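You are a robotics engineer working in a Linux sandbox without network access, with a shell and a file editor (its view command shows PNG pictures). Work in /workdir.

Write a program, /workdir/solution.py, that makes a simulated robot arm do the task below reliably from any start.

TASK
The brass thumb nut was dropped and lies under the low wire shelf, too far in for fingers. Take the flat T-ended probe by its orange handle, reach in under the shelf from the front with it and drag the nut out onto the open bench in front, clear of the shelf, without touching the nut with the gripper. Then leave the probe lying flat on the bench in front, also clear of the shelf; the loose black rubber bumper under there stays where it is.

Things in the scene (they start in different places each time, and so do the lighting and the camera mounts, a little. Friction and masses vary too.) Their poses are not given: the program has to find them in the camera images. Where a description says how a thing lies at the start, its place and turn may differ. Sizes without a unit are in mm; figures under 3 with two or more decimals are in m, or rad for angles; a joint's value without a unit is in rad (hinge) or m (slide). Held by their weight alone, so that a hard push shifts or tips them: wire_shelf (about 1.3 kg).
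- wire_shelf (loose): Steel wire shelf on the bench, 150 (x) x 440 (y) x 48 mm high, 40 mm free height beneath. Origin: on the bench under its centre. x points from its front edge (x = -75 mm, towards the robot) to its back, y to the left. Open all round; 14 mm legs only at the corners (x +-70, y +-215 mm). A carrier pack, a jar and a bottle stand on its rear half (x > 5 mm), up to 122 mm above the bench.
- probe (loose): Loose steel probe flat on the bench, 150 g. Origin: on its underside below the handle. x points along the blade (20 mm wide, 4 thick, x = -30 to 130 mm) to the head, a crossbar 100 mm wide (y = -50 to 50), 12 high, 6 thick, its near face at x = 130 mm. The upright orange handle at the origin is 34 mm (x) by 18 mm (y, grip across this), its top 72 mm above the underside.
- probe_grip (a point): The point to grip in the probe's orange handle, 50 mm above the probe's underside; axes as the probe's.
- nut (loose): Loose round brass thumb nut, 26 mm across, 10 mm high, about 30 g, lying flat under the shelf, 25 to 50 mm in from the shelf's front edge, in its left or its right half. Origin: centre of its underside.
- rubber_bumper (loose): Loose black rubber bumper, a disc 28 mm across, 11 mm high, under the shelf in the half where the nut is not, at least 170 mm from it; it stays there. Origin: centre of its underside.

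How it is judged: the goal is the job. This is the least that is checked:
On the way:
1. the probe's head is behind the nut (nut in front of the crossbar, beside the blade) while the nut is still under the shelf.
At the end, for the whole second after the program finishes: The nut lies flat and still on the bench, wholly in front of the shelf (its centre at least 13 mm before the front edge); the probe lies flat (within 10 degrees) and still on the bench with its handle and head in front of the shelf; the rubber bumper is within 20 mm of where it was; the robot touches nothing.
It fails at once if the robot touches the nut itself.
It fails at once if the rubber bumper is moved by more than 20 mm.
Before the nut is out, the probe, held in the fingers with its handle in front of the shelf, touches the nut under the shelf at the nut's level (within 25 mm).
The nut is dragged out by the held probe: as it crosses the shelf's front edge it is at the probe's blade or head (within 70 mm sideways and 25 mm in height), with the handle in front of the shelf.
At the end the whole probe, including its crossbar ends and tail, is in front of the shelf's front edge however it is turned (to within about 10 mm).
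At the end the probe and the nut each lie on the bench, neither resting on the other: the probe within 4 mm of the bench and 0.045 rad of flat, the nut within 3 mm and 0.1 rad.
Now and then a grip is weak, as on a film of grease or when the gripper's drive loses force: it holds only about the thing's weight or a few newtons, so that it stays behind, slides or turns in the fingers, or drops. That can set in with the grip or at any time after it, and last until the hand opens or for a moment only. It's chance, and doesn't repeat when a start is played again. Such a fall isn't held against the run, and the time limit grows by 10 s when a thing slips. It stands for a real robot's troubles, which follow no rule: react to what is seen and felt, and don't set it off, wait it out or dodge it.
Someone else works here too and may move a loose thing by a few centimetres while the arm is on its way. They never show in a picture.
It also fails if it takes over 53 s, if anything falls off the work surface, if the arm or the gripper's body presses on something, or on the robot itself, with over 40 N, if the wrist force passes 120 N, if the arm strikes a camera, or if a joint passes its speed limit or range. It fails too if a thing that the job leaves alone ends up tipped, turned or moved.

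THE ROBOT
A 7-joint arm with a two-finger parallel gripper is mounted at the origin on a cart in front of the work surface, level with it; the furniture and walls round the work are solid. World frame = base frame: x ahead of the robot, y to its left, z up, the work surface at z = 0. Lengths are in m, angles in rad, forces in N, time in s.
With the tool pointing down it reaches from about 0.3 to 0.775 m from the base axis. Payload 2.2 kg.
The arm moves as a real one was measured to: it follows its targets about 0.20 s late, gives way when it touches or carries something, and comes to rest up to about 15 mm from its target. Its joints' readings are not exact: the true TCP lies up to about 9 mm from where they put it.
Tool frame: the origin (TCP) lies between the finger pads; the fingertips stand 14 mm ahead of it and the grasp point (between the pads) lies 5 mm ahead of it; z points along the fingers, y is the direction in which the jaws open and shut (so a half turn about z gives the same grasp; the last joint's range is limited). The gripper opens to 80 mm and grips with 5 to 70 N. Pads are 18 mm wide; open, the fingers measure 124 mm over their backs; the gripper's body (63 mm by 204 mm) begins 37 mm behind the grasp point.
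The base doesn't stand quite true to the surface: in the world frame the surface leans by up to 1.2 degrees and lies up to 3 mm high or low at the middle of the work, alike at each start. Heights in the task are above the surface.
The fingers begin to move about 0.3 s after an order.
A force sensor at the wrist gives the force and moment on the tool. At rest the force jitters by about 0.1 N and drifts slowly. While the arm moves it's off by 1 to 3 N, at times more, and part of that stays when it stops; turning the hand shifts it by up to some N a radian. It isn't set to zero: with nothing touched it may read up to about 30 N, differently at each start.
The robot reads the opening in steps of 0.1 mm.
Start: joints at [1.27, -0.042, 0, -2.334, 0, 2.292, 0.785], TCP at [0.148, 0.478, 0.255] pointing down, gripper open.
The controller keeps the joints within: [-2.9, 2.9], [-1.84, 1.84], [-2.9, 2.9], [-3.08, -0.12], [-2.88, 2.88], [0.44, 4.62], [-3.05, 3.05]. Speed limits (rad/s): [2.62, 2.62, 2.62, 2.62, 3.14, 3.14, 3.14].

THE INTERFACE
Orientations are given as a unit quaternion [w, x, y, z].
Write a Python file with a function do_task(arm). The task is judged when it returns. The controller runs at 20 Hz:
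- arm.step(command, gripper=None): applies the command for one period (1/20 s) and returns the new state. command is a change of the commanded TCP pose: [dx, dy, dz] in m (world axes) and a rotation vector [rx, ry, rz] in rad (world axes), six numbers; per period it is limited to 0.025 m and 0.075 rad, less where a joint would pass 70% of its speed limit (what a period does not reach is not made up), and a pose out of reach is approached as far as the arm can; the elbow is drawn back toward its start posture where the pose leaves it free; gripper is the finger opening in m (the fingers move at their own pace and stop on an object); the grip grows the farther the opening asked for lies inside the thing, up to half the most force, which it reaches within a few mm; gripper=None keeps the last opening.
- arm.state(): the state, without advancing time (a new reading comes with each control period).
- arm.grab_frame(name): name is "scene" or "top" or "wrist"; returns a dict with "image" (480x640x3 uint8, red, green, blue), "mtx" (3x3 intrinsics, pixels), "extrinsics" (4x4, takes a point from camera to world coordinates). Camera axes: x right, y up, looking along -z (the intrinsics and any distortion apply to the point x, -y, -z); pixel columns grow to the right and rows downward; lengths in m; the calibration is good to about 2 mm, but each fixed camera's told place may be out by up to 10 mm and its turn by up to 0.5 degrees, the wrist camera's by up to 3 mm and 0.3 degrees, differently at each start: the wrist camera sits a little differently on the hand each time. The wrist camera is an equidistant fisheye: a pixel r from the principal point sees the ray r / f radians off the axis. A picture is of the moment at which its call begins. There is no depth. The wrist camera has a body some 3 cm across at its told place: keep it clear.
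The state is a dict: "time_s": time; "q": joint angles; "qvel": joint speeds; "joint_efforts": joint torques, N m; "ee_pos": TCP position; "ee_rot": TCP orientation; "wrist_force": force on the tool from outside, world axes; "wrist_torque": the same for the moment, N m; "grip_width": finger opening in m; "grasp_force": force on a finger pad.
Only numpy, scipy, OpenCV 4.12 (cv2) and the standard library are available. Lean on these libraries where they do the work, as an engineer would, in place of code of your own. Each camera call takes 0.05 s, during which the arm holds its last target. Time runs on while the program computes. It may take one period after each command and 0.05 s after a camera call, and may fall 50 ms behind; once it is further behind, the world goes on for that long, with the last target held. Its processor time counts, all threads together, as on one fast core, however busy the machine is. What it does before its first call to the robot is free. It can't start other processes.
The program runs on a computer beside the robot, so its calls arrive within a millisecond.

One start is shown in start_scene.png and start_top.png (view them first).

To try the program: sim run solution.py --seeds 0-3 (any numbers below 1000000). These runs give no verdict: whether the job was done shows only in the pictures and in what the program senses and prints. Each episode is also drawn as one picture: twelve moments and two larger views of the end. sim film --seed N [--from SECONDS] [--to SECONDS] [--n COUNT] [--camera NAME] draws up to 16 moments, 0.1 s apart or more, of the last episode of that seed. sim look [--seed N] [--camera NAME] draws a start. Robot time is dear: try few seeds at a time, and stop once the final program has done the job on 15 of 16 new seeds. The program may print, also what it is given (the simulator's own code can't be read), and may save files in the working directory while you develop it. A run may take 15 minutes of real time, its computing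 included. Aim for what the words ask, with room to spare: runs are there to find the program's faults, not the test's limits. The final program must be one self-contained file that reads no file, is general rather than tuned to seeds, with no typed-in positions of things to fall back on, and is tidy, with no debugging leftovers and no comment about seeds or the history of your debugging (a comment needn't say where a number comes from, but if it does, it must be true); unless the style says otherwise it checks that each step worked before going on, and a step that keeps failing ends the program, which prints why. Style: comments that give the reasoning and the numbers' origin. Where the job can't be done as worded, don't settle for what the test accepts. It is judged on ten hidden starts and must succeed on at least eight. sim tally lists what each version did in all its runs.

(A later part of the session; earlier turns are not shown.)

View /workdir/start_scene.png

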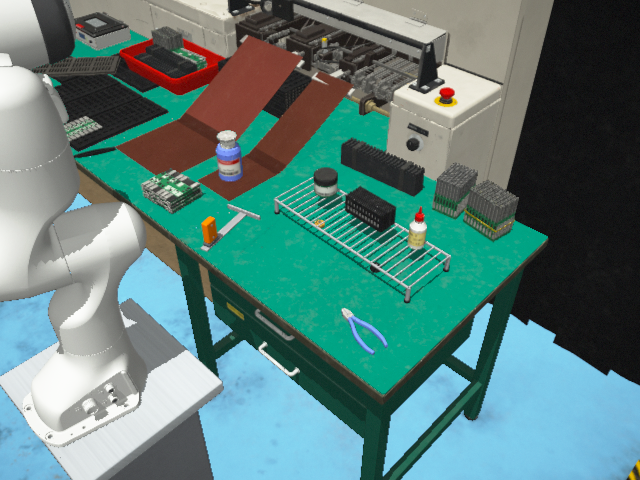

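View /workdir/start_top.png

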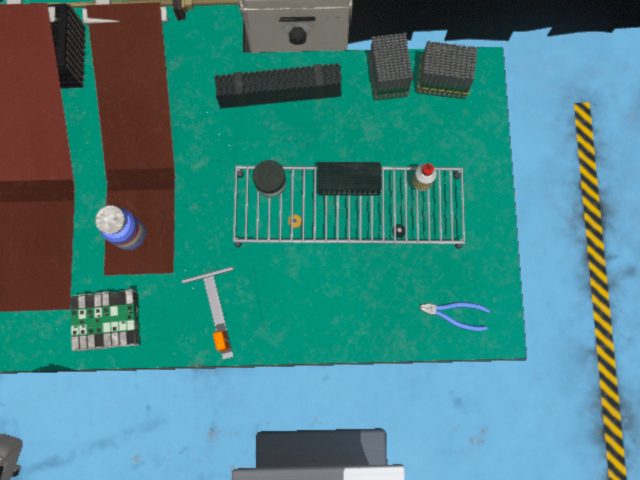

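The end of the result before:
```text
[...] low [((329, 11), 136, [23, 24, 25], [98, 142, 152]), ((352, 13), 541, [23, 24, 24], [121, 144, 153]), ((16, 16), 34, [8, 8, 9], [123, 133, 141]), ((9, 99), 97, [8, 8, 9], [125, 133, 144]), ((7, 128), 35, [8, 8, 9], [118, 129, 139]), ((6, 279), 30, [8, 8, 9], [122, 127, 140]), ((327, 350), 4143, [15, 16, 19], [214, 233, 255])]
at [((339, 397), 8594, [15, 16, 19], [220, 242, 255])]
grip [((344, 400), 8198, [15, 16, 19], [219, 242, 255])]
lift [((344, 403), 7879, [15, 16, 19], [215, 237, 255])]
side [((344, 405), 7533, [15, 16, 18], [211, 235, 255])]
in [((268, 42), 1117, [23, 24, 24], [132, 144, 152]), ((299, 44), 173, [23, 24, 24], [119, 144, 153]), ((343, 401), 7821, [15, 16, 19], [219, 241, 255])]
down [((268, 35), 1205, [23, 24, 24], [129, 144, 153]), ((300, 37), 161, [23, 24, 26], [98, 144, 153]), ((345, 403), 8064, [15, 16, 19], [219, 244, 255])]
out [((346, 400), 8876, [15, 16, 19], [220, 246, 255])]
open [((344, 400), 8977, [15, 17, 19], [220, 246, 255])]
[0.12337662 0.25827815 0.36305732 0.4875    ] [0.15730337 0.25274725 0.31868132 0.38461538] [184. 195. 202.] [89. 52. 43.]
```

```bash
cd /workdir; cat > part1.py <<'E'
"""Fetch the brass nut from under the wire shelf with the T-ended probe.

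The top camera gives the layout, the wrist camera the last millimetres. The
probe goes in on a lane beside the nut, steps sideways behind it and pulls it
out. Going over the nut instead would leave only 9 mm above and below the head
(40 free - 10 nut - 12 crossbar), no more than the arm's own error.

A pose is (x, y, z, yaw) in the frame of the arm's readings; metres and radians.
"""
import itertools

import cv2
import numpy as np
from scipy.ndimage import map_coordinates
from scipy.optimize import least_squares, minimize
from scipy.spatial.transform import Rotation

# Sizes from the task description.
SHELF_FRONT, SHELF_LEG, LEG_RADIUS = -0.075, (0.070, 0.215), 0.010  # 14 mm legs, to their corners
HEAD_NEAR, HEAD_FAR, HEAD_HALF, HEAD_TOP = 0.130, 0.136, 0.050, 0.012
TAIL, BLADE_HALF, BLADE_TOP = -0.030, 0.010, 0.004
HANDLE_HALF, HANDLE_TOP = (0.017, 0.009), 0.072
NUT_RADIUS, BUMPER_RADIUS = 0.013, 0.014
# Sizes estimated from the pictures: the rails' centre lines and the handle's orange part.
RAIL_HALF, RAIL_HEIGHT = (0.071, 0.216), 0.044
HANDLE_BOTTOM, HANDLE_ROUNDING = 0.014, 0.004


class Trouble(Exception):
    """A step did not work; the job can be taken up again from a fresh look."""


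# ---------------------------------------------------------------- geometry

def to_world(pose, points):
    """Points (..., 3) given in the frame of a pose, in the frame the pose is given in."""
    c, s = np.cos(pose[3]), np.sin(pose[3])
    return np.asarray(points, float) @ np.array([[c, s, 0], [-s, c, 0], [0, 0, 1]]) + pose[:3]


def to_local(pose, points):
    return to_world([0, 0, 0, -pose[3]], np.asarray(points, float) - pose[:3])


def moved(pose, x=0.0, y=0.0, z=0.0, yaw=0.0):
    """The pose shifted along its own axes, then turned."""
    return np.r_[to_world(pose, [x, y, z]), pose[3] + yaw]


def lattice(xs, ys, zs):
    return np.array(list(itertools.product(xs, ys, zs)), float)


# ---------------------------------------------------------------- pictures

class View:
    """One picture with its camera model. `shift` corrects the camera's told place."""

    def __init__(self, frame, fisheye, shift=(0, 0, 0)):
        self.image, self.fisheye = frame["image"], fisheye
        self.focal, self.centre = frame["mtx"][0, 0], frame["mtx"][:2, 2]
        self.axes = frame["extrinsics"][:3, :3] * [1, -1, -1]
        self.eye = frame["extrinsics"][:3, 3] + shift
        self.hsv = cv2.cvtColor(self.image, cv2.COLOR_RGB2HSV)
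        # Red over green hardly changes in shadow: under 0.5 on the mat, about 1 on steel.
        red, green, _ = cv2.split(self.image.astype(np.float32))
        self.redness = np.minimum(red / (green + 1), 1)
        self.not_mat = (self.redness > 0.62).astype(np.uint8)

    def project(self, points):
        p = (points - self.eye) @ self.axes
        if not self.fisheye:
            return self.centre + self.focal * p[..., :2] / p[..., 2:]
        off_axis = np.hypot(p[..., :1], p[..., 1:2]) + 1e-9
        return self.centre + self.focal * np.arctan2(off_axis, p[..., 2:]) * p[..., :2] / off_axis

    def on_plane(self, pixels, z):
        """Where the pixels' rays meet the level plane at height z."""
        p = (np.asarray(pixels, float) - self.centre) / self.focal
        r = np.linalg.norm(p, axis=-1, keepdims=True) + 1e-9
        rays = np.concatenate([p, r / np.tan(r) if self.fisheye else np.ones_like(r)], -1) @ self.axes.T
        return self.eye + rays * (z - self.eye[2]) / rays[..., 2:]

    def sample(self, layer, points):
        pixels = self.project(points)
        return map_coordinates(layer, [pixels[..., 1], pixels[..., 0]], order=1, output=float)

    def sees(self, points):
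        pixels = self.project(points)
        return np.all((pixels > 4) & (pixels < np.array(self.image.shape[1::-1]) - 5), axis=-1)

    def plan(self, layer, grid, outside=0):
        """A layer of the picture resampled on a level grid of points."""
        pixels = self.project(grid).astype(np.float32)
        return cv2.remap(layer, pixels, None, cv2.INTER_LINEAR, borderValue=outside)


def level_grid(pose, half_x, half_y, cell):
    """Points round a pose; rows run along its x, columns along its y."""
    nx, ny = round(half_x / cell), round(half_y / cell)
    x, y = np.mgrid[-nx:nx + 1, -ny:ny + 1] * cell
    return to_world(pose, np.dstack([x, y, 0 * x]))


def blobs(mask, bridge=1):
    """Pixel lists (column, row) of the mask's patches; gaps under `bridge` pixels don't part them."""
    joined = cv2.dilate(mask, np.ones((bridge, bridge), np.uint8))
    _, labels, stats, _ = cv2.connectedComponentsWithStats(joined)
    for label, (left, top, width, height, area) in enumerate(stats):
        if label and area >= 20:
            box = np.s_[top:top + height, left:left + width]
            rows, columns = np.nonzero((labels[box] == label) & (mask[box] > 0))
            yield np.c_[columns + left, rows + top]


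def handle_pixels(view):
    """The biggest orange patch. Orange is more saturated (over 180) than brass and redder than the floor tape."""
    found = []
    for pixels in blobs(cv2.inRange(view.hsv, (11, 140, 50), (28, 255, 255))):
        hue, saturation, _ = np.median(view.hsv[pixels[:, 1], pixels[:, 0]], axis=0)
        if saturation > 180 and hue < 23 and len(pixels) > 100:
            found.append(pixels)
    return max(found, key=len, default=None)


# A convex patch is summed up by how far it extends in each of 16 directions.
COMPASS = np.array([[np.cos(a), np.sin(a)] for a in np.arange(16) * np.pi / 8])


def extents(pixels):
    return (pixels @ COMPASS.T).max(axis=0)


def handle_model():
    """Surface points of the orange handle, a box with rounded edges."""
    core = np.array(HANDLE_HALF) - HANDLE_ROUNDING
    corners = lattice([-core[0], core[0]], [-core[1], core[1]],
                      [HANDLE_BOTTOM + HANDLE_ROUNDING, HANDLE_TOP - HANDLE_ROUNDING])
    ball = lattice(*[[-1, 0, 1]] * 3)
    ball = ball[ball.any(axis=1)]
    ball *= HANDLE_ROUNDING / np.linalg.norm(ball, axis=1, keepdims=True)
    return (corners[:, None] + ball).reshape(-1, 3)


def steel_model():
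    """Upright pairs of points on the blade's and crossbar's sides: the outer one of a pair is on the outline."""
    blade = lattice(np.linspace(0.030, 0.120, 7), [-BLADE_HALF, BLADE_HALF], [0, BLADE_TOP])
    faces = lattice([HEAD_NEAR, HEAD_FAR], [-0.04, -0.025, 0.025, 0.04], [0, HEAD_TOP])
    ends = lattice(np.linspace(HEAD_NEAR + 0.002, HEAD_FAR - 0.002, 3), [-HEAD_HALF, HEAD_HALF], [0, HEAD_TOP])
    return np.vstack([blade, faces, ends]).reshape(-1, 2, 3)


HANDLE_MODEL, STEEL_MODEL = handle_model(), steel_model()


def find_probe(view, bench_z, fit_height=False):
    """The probe's pose, lying flat, or None. From close by its known size also gives the bench height."""
    pixels = handle_pixels(view)
    if pixels is None:
        return None
    origin = np.r_[view.on_plane(pixels.mean(axis=0), bench_z + 0.05)[:2], bench_z]

    # The blade is the direction with steel along it and mat on both sides.
    along = np.linspace(0.035, 0.120, 18)
    strips = [lattice(along, ys, [BLADE_TOP]) for ys in ([-0.004, 0.004], [-0.019, 0.019])]

    def blade_score(pose):
        steel, beside = (view.sample(view.not_mat, to_world(pose, strip)).mean() for strip in strips)
        return steel - beside

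    start = max((np.r_[origin, yaw] for yaw in np.radians(np.arange(-90, 91, 3))), key=blade_score)

    # Fit the model's outline to the picture's; the robust loss passes over wires crossing it.
    inside = cv2.distanceTransform(view.not_mat, cv2.DIST_L2, 3)
    outline_distance = cv2.distanceTransform(1 - view.not_mat, cv2.DIST_L2, 3) - inside + view.not_mat - 0.5
    steel = STEEL_MODEL[view.sees(to_world(start, STEEL_MODEL)).all(axis=1)]
    seen = extents(pixels) + 0.5

    def misfit(pose):
        return np.r_[extents(view.project(to_world(pose, HANDLE_MODEL))) - seen,
                     view.sample(outline_distance, to_world(pose, steel)).max(axis=1),
                     (pose[2] - bench_z) * (50 if fit_height else 5000)]

    pose = start
    for loss in ("soft_l1", "cauchy"):
        fit = least_squares(misfit, pose, loss=loss, x_scale=[1, 1, 1, 10], max_nfev=15)
        pose = fit.x
    return pose if np.median(np.abs(fit.fun)) < 2.5 and blade_score(pose) > 0.3 else None


def find_shelf(view, bench_z):
    """The shelf's pose from the rectangle of its rails in the top picture, or None."""
    # A top-hat keeps thin bright lines and drops the arm, the floor and the things on the shelf.
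    lines = cv2.morphologyEx(view.image[..., 0], cv2.MORPH_TOPHAT, np.ones((7, 7), np.uint8))
    lines = cv2.GaussianBlur(np.minimum(lines, 100).astype(np.float32) / 100, (0, 0), 1)
    half_x, half_y = RAIL_HALF
    front = lattice([-half_x], np.linspace(-half_y, half_y, 87), [RAIL_HEIGHT])
    rails = np.vstack([front, front * [-1, 1, 1],
                       lattice(np.linspace(-half_x, half_x, 29), [-half_y, half_y], [RAIL_HEIGHT])])
    cell = 0.004
    middle = view.on_plane(view.centre, bench_z + RAIL_HEIGHT)
    grid = level_grid(np.r_[middle, 0], 0.36, 0.52, cell)
    plan = view.plan(lines, grid)
    matches = []
    for yaw in np.radians(np.arange(-16, 17, 2)):
        cells = np.rint(to_world([0, 0, 0, yaw], rails)[:, :2] / cell).astype(int)
        reach = np.abs(cells).max(axis=0)
        template = np.zeros(2 * reach + 1, np.float32)
        template[tuple((cells + reach).T)] = 1
        _, score, _, (column, row) = cv2.minMaxLoc(cv2.matchTemplate(plan, template / template.sum(), cv2.TM_CCORR))
        matches.append((score, *grid[row + reach[0], column + reach[1], :2], yaw))
    start = np.array(max(matches)[1:])
    fit = minimize(lambda p: -view.sample(lines, to_world([p[0], p[1], bench_z, p[2]], rails)).mean(), start,
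                   method="Nelder-Mead",
                   options=dict(initial_simplex=start + np.vstack([np.zeros(3), np.diag([0.002, 0.002, 0.01])]),
                                xatol=3e-4, fatol=1e-3))
    return np.insert(fit.x, 2, bench_z) if -fit.fun > 0.3 else None


def find_disc(view, mask, radius, bench_z, plausible):
    """Centre of the best-filled disc of this radius in the mask for which plausible(centre) holds, or None."""
    height = bench_z + 0.005
    best, best_fill = None, 0.2
    # Wires (about 5 mm thick) cut a disc into strips; bridge them.
    for pixels in blobs(mask, bridge=25 if view.fisheye else 4):
        rim = view.on_plane(cv2.convexHull(pixels.astype(np.int32))[:, 0], height)[:, :2]
        centre, size = cv2.minEnclosingCircle((rim * 1000).astype(np.float32))
        centre = np.array(centre) / 1000
        if not (0.6 < size / 1000 / radius < 1.45 and plausible(np.r_[centre, bench_z])):
            continue
        # The hull's corners lie on the rim even where a rail or the picture's edge hides a part.
        centre = least_squares(lambda c: (np.linalg.norm(rim - c, axis=1) - radius) * 1000, centre,
                               loss="soft_l1", max_nfev=10).x
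        disc = view.project(np.c_[centre + radius * COMPASS, np.full(len(COMPASS), height)])
        fill = len(pixels) / cv2.contourArea(disc.astype(np.float32))
        if fill > best_fill:
            best, best_fill = np.r_[centre, bench_z], fill
    return best


def find_nut(view, bench_z, plausible):
    """Brass is yellow, more saturated than the bottle's label (about 100) and less than the handle."""
    return find_disc(view, cv2.inRange(view.hsv, (18, 120, 60), (33, 205, 255)), NUT_RADIUS, bench_z, plausible)


def find_bumper(view, bench_z, plausible):
    """Rubber is dark and, unlike a shadow on the mat, not green."""
    dark = (view.hsv[..., 2] < 80) & (view.redness > 0.5)
    return find_disc(view, dark.astype(np.uint8), BUMPER_RADIUS, bench_z, plausible)


def mat_offset(wrist, top, bench_z):
    """Where the wrist camera sees the mat's mottling less where the top camera does, or None.

    The top camera may be out by 20 mm on the bench (10 mm, and 0.5 degrees from 1.4 m).
    The mat is the landmark for this because nobody can move it.
    """
    cell, search = 0.002, 0.036
    middle = np.r_[wrist.on_plane(wrist.centre - [0, 60], bench_z), 0]

    def mottling(view, margin):
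        grid = level_grid(middle, 0.12 + margin, 0.16 + margin, cell)
        plan = view.plan(cv2.blur(view.redness, (3, 3)) if view.fisheye else view.redness, grid, outside=1)
        mat = cv2.erode((plan < 0.5).astype(np.float32), np.ones((5, 5), np.uint8))
        background = cv2.GaussianBlur(plan * mat, (0, 0), 5) / (cv2.GaussianBlur(mat, (0, 0), 5) + 1e-3)
        return cv2.GaussianBlur((plan - background) * mat, (0, 0), 1)

    scores = cv2.matchTemplate(mottling(top, search), mottling(wrist, 0), cv2.TM_CCOEFF_NORMED)
    _, peak, _, (column, row) = cv2.minMaxLoc(scores)
    runner_up = cv2.circle(scores, (column, row), 6, 0, -1).max()
    DBG("mat", peak, runner_up)
    if peak < 0.2 or peak < 1.3 * runner_up:
        return None
    return np.array([search - row * cell, search - column * cell, 0])
E
cat > t1.py <<'E'
import glob,pickle,time
DBG=print
exec(open('part1.py').read())
np.set_printoptions(precision=4,suppress=True,linewidth=200)
D=pickle.load(open('d/s0.pkl','rb'))
T=[]
for f in sorted(glob.glob('looks/*')):
    fr=dict(D['top']); fr['image']=cv2.imread(f)[...,::-1].copy()
    t=[time.process_time()]
    v=View(fr,False); t.append(time.process_time())
    p=find_probe(v,0);t.append(time.process_time()); s=find_shelf(v,0);t.append(time.process_time())
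    def pl(c): l=to_local(s,c); return -.2<l[0]<.02 and abs(l[1])<.19
    n=find_nut(v,0,pl); b=find_bumper(v,0,pl);t.append(time.process_time())
    print(f[6:],p,s,None if n is None else to_local(s,n)[:2],None if b is None else to_local(s,b)[:2],np.diff(t).round(3))
    I=cv2.resize(v.image,None,fx=2,fy=2)
    def dr(P,c):
        for q in v.project(P.reshape(-1,3)): cv2.circle(I,tuple(np.rint(q*2+.5).astype(int).tolist()),1,c,-1)
    if p is not None: dr(to_world(p,STEEL_MODEL),(255,0,0))
    dr(to_world(s,lattice([-.071,.071],np.linspace(-.216,.216,9),[.044])),(255,0,0))
    for q in (n,b):
        if q is not None: dr(q+np.c_[COMPASS*.013,np.full(16,.005)],(255,0,255))
    T.append(I[220:740,300:1060])
cv2.imwrite('m.png',np.vstack([np.hstack(T[i*3:i*3+3]) for i in range(3)])[...,::-1])
L,F=pickle.load(open('d/e1.pkl','rb'))
top=View(D['top'],False); print(find_probe(top,0))
for k in F:
    w=View(F[k]['wrist'],True); t=time.process_time(); p=find_probe(w,0,True); t1=time.process_time(); print(k,p,find_nut(w,0,lambda c:True),mat_offset(w,top,-0.000),t1-t,time.process_time()-t1)
print(find_nut(top,0,lambda c:True))
E
python3 t1.py
```

View /workdir/m.png

```text
1.png [ 0.4762 -0.2868  0.     -0.2086] [0.6598 0.0484 0.     0.1117] [-0.0354 -0.1228] [-0.0417  0.1122] [0.012 0.023 0.022 0.014]
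10.png [ 0.3957  0.2187 -0.     -0.1835] [ 0.7141 -0.0984  0.     -0.0441] [-0.0381 -0.0944] [-0.0372  0.102 ] [0.008 0.017 0.02  0.014]
11.png [0.4151 0.1    0.     0.0918] [ 0.6363  0.0263  0.     -0.1007] [-0.0469  0.1227] [-0.029  -0.1082] [0.008 0.019 0.019 0.014]
12.png [ 0.4254  0.1606 -0.     -0.0402] [ 0.636   0.0377  0.     -0.0912] [-0.0272 -0.099 ] [-0.0412  0.0955] [0.011 0.022 0.02  0.015]
13.png [0.4992 0.2141 0.     0.023 ] [ 0.7273 -0.1066  0.     -0.0234] [-0.026  -0.1005] [-0.0482  0.1239] [0.007 0.021 0.019 0.014]
14.png [ 0.4359 -0.2698  0.     -0.1429] [ 0.6889 -0.0556  0.      0.1029] [-0.0339  0.1121] [-0.0416 -0.1074] [0.007 0.015 0.019 0.014]
15.png [ 0.4539  0.16   -0.     -0.0701] [ 0.7103 -0.0893  0.     -0.0764] [-0.0358  0.0985] [-0.0398 -0.0946] [0.007 0.017 0.02  0.015]
16.png [ 0.4891  0.1262 -0.     -0.0764] [ 0.7345 -0.042   0.     -0.0095] [-0.0327  0.1111] [-0.0339 -0.104 ] [0.008 0.016 0.019 0.018]
17.png [0.437  0.1612 0.     0.1065] [ 0.7042 -0.0253  0.     -0.0373] [-0.0404  0.1264] [-0.034  -0.1167] [0.009 0.017 0.02  0.014]
18.png [ 0.4186 -0.2453 -0.     -0.2264] [ 0.6631 -0.0308  0.      0.0238] [-0.0343  0.1099] [-0.0392 -0.0937] [0.007 0.015 0.022 0.016]
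19.png [ 0.4166 -0.2987 -0.     -0.0251] [ 0.681  -0.0746  0.     -0.0642] [-0.0413  0.1145] [-0.0427 -0.0936] [0.006 0.015 0.021 0.017]
2.png [ 0.4175  0.1806 -0.     -0.2609] [ 0.7168 -0.131   0.      0.0233] [-0.0344 -0.1005] [-0.0289  0.1218] [0.006 0.015 0.019 0.014]
20.png [0.4447 0.1311 0.     0.2079] [ 0.6993 -0.0862  0.      0.0251] [-0.0388  0.0978] [-0.0329 -0.1103] [0.008 0.015 0.021 0.014]
21.png [ 0.4305 -0.2467 -0.     -0.1949] [ 0.7205  0.0418  0.     -0.1047] [-0.0341  0.1217] [-0.025  -0.1073] [0.007 0.014 0.02  0.015]
22.png [ 0.4469 -0.2738 -0.     -0.0668] [0.6887 0.0037 0.     0.0208] [-0.0374  0.1231] [-0.0507 -0.1056] [0.008 0.016 0.02  0.015]
23.png [ 0.4222  0.1982 -0.      0.0036] [ 0.6822 -0.0891  0.     -0.1063] [-0.0312 -0.1091] [-0.0334  0.1146] [0.007 0.014 0.02  0.015]
24.png [ 0.4703  0.1747  0.     -0.2761] [ 0.732  -0.0749  0.      0.0082] [-0.0307 -0.1002] [-0.0335  0.1112] [0.008 0.018 0.02  0.017]
25.png [ 0.4338  0.1986 -0.      0.0435] [ 0.6792 -0.0174  0.     -0.0461] [-0.0462 -0.1172] [-0.0519  0.0932] [0.011 0.015 0.02  0.013]
26.png [ 0.443  -0.1808 -0.      0.026 ] [ 0.6694 -0.0605  0.      0.0503] [-0.0287  0.11  ] [-0.0353 -0.1162] [0.008 0.018 0.021 0.016]
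27.png [ 0.47    0.1674 -0.      0.1371] [ 0.7178  0.0471  0.     -0.0554] [-0.0414 -0.095 ] [-0.0243  0.1177] [0.008 0.018 0.019 0.015]
28.png [ 0.4081 -0.2188  0.     -0.1746] [ 0.7211  0.004   0.     -0.0676] [-0.0368 -0.1021] [-0.0484  0.1072] [0.008 0.016 0.023 0.014]
29.png [ 0.3902 -0.2854 -0.     -0.2113] [0.6166 0.0091 0.     0.0253] [-0.0316 -0.1238] [-0.0437  0.1059] [0.007 0.015 0.021 0.013]
3.png [ 0.4981 -0.3089  0.     -0.1252] [ 0.7174 -0.0088  0.      0.0351] [-0.0306 -0.1198] [-0.0478  0.1094] [0.007 0.016 0.021 0.014]
30.png [ 0.4229 -0.3224 -0.      0.0417] [ 0.6689 -0.0993  0.      0.0055] [-0.0302  0.1204] [-0.0402 -0.1046] [0.01  0.017 0.019 0.015]
31.png [ 0.4766  0.1993 -0.     -0.1309] [ 0.7266 -0.0983  0.     -0.0101] [-0.0255 -0.114 ] [-0.0345  0.0905] [0.007 0.021 0.02  0.014]
32.png [ 0.416   0.1851 -0.     -0.0487] [ 0.6349 -0.125   0.     -0.0315] [-0.0325  0.1244] [-0.0322 -0.1084] [0.007 0.016 0.02  0.017]
33.png [ 0.4288  0.0557 -0.      0.1779] [ 0.6978 -0.0287  0.     -0.0351] [-0.0447 -0.1083] [-0.0376  0.1054] [0.008 0.017 0.02  0.014]
34.png [ 0.4439  0.1653  0.     -0.2657] [0.6884 0.0344 0.     0.1037] [-0.0342 -0.1111] [-0.037   0.0977] [0.007 0.016 0.019 0.013]
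35.png [ 0.3984 -0.1779 -0.     -0.2893] [ 0.6722 -0.0452  0.      0.0855] [-0.0467  0.0948] [-0.0277 -0.0954] [0.012 0.027 0.03  0.019]
36.png [ 0.3885 -0.3032 -0.     -0.1755] [ 0.6546 -0.0896  0.     -0.0093] [-0.0439 -0.1204] [-0.0367  0.1116] [0.01  0.024 0.034 0.02 ]
37.png [ 0.3916  0.1941 -0.     -0.1415] [0.6834 0.0151 0.     0.0252] [-0.0446 -0.1204] [-0.0413  0.1094] [0.01  0.026 0.023 0.015]
38.png [ 0.4059  0.2031 -0.     -0.0815] [ 0.6675 -0.0101  0.      0.0309] [-0.027   0.0962] [-0.037  -0.1119] [0.006 0.014 0.018 0.015]
39.png [ 0.4163 -0.2048 -0.      0.0422] [ 0.6691 -0.0754  0.     -0.0177] [-0.035   0.1174] [-0.0255 -0.1073] [0.007 0.015 0.019 0.014]
4.png [ 0.3897 -0.3114  0.      0.1406] [0.6833 0.0287 0.     0.1215] [-0.0412  0.1011] [-0.0274 -0.1114] [0.008 0.016 0.019 0.013]
40.png [ 0.4474 -0.3133  0.     -0.2041] [ 0.7193 -0.0747  0.     -0.1035] [-0.0331  0.1222] [-0.0376 -0.1063] [0.007 0.015 0.019 0.014]
41.png [ 0.383  -0.2673 -0.      0.2473] [ 0.6643 -0.0908  0.      0.0622] [-0.0295  0.1053] [-0.0427 -0.1082] [0.007 0.016 0.019 0.014]
42.png [ 0.4349  0.1652 -0.      0.0006] [ 0.7197 -0.03    0.      0.0152] [-0.047  -0.1109] [-0.0499  0.1265] [0.008 0.019 0.021 0.016]
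43.png [ 0.4503 -0.223   0.     -0.0971] [ 0.6597 -0.1288  0.      0.0914] [-0.0383 -0.1105] [-0.0341  0.1048] [0.008 0.016 0.019 0.013]
44.png [ 0.4143 -0.3449  0.      0.1785] [ 0.6334 -0.0125  0.      0.1091] [-0.0331 -0.1063] [-0.0458  0.1168] [0.008 0.019 0.02  0.015]
45.png [ 0.4531 -0.1421 -0.      0.1924] [ 0.7028 -0.0612  0.      0.0779] [-0.0371  0.1173] [-0.041  -0.1063] [0.007 0.016 0.019 0.017]
46.png [ 0.5006  0.1051  0.     -0.2487] [ 0.7651 -0.0543  0.      0.0445] [-0.037  -0.1033] [-0.0279  0.0954] [0.007 0.017 0.02  0.015]
47.png [ 0.4552 -0.1604  0.     -0.087 ] [ 0.7039 -0.0364  0.     -0.0406] [-0.0372 -0.1236] [-0.0252  0.1038] [0.009 0.03  0.033 0.022]
48.png [ 0.4473  0.1158 -0.      0.124 ] [ 0.7056 -0.0811  0.      0.064 ] [-0.0337  0.1187] [-0.0301 -0.1141] [0.016 0.025 0.035 0.022]
49.png [ 0.4244 -0.1433 -0.     -0.3167] [ 0.7013 -0.1452  0.     -0.0021] [-0.0365 -0.1206] [-0.035   0.0933] [0.009 0.027 0.032 0.024]
5.png [ 0.446  -0.1521 -0.     -0.0484] [ 0.685 -0.111  0.    -0.025] [-0.0481  0.1042] [-0.0516 -0.0915] [0.01  0.027 0.032 0.024]
6.png [ 0.4375  0.2198 -0.     -0.291 ] [ 0.6592 -0.068   0.     -0.0431] [-0.0246  0.1124] [-0.0304 -0.1175] [0.009 0.028 0.035 0.025]
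7.png [ 0.4175 -0.258   0.     -0.1215] [ 0.6892 -0.1273  0.      0.1013] [-0.0493 -0.1018] [-0.0337  0.1279] [0.01  0.034 0.035 0.016]
8.png [ 0.4251  0.1475 -0.     -0.1167] [ 0.7141 -0.0817  0.      0.0842] [-0.0285  0.1054] [-0.0485 -0.1115] [0.007 0.018 0.019 0.013]
[ 0.485   0.0601  0.     -0.1279]
mat 0.5071408152580261 0.07327582
hover [ 0.479   0.062   0.0069 -0.0946] [0.6821 0.0223 0.    ] [-0.006  0.004  0.   ] 0.023387073000000314 0.017217690999999924
mat 0.4905451834201813 0.0522079
low [ 0.4764  0.0607  0.0039 -0.0944] [0.6769 0.0217 0.    ] [-0.008  0.002  0.   ] 0.027178151000000206 0.021414199999999717
mat 0.49479278922080994 0.049745925
at [ 0.4761  0.0597  0.0019 -0.0949] None [-0.01   0.002  0.   ] 0.029120550000000023 0.02128149300000004
mat 0.5193814635276794 0.049480397
grip [ 0.4767  0.0588  0.0024 -0.1182] None [-0.01   0.002  0.   ] 0.03798701900000001 0.02202366799999922
mat 0.5051641464233398 0.050682995
lift [ 0.4753  0.0572  0.0031 -0.1136] None [-0.01   0.002  0.   ] 0.044505287999999865 0.02003632900000074
mat 0.4745480418205261 0.06650269
side [ 0.4489 -0.0003  0.005  -0.043 ] None [-0.008  0.002  0.   ] 0.03665149099999976 0.023814342999999738
mat 0.3089059889316559 0.09743014
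in [ 0.5587 -0.0019 -0.002  -0.0545] [0.7147 0.0184 0.    ] [-0.008 -0.     0.   ] 0.0411691989999996 0.023020236999999888
mat 0.3145807683467865 0.13106582
down [ 0.5601 -0.0028 -0.0035 -0.0326] [0.7153 0.0185 0.    ] [-0.01   0.002  0.   ] 0.05302945499999989 0.026320456999999742
mat 0.46372273564338684 0.10353248
out [ 0.4703 -0.0008  0.0028 -0.0534] None [-0.006 -0.     0.   ] 0.04328476899999956 0.017805081000000555
mat 0.46816548705101013 0.093746595
open [ 0.4701 -0.0008  0.0029 -0.0547] None [-0.006 -0.     0.   ] 0.032254965999999996 0.019976038999999446
[0.6819 0.0135 0.    ]
```

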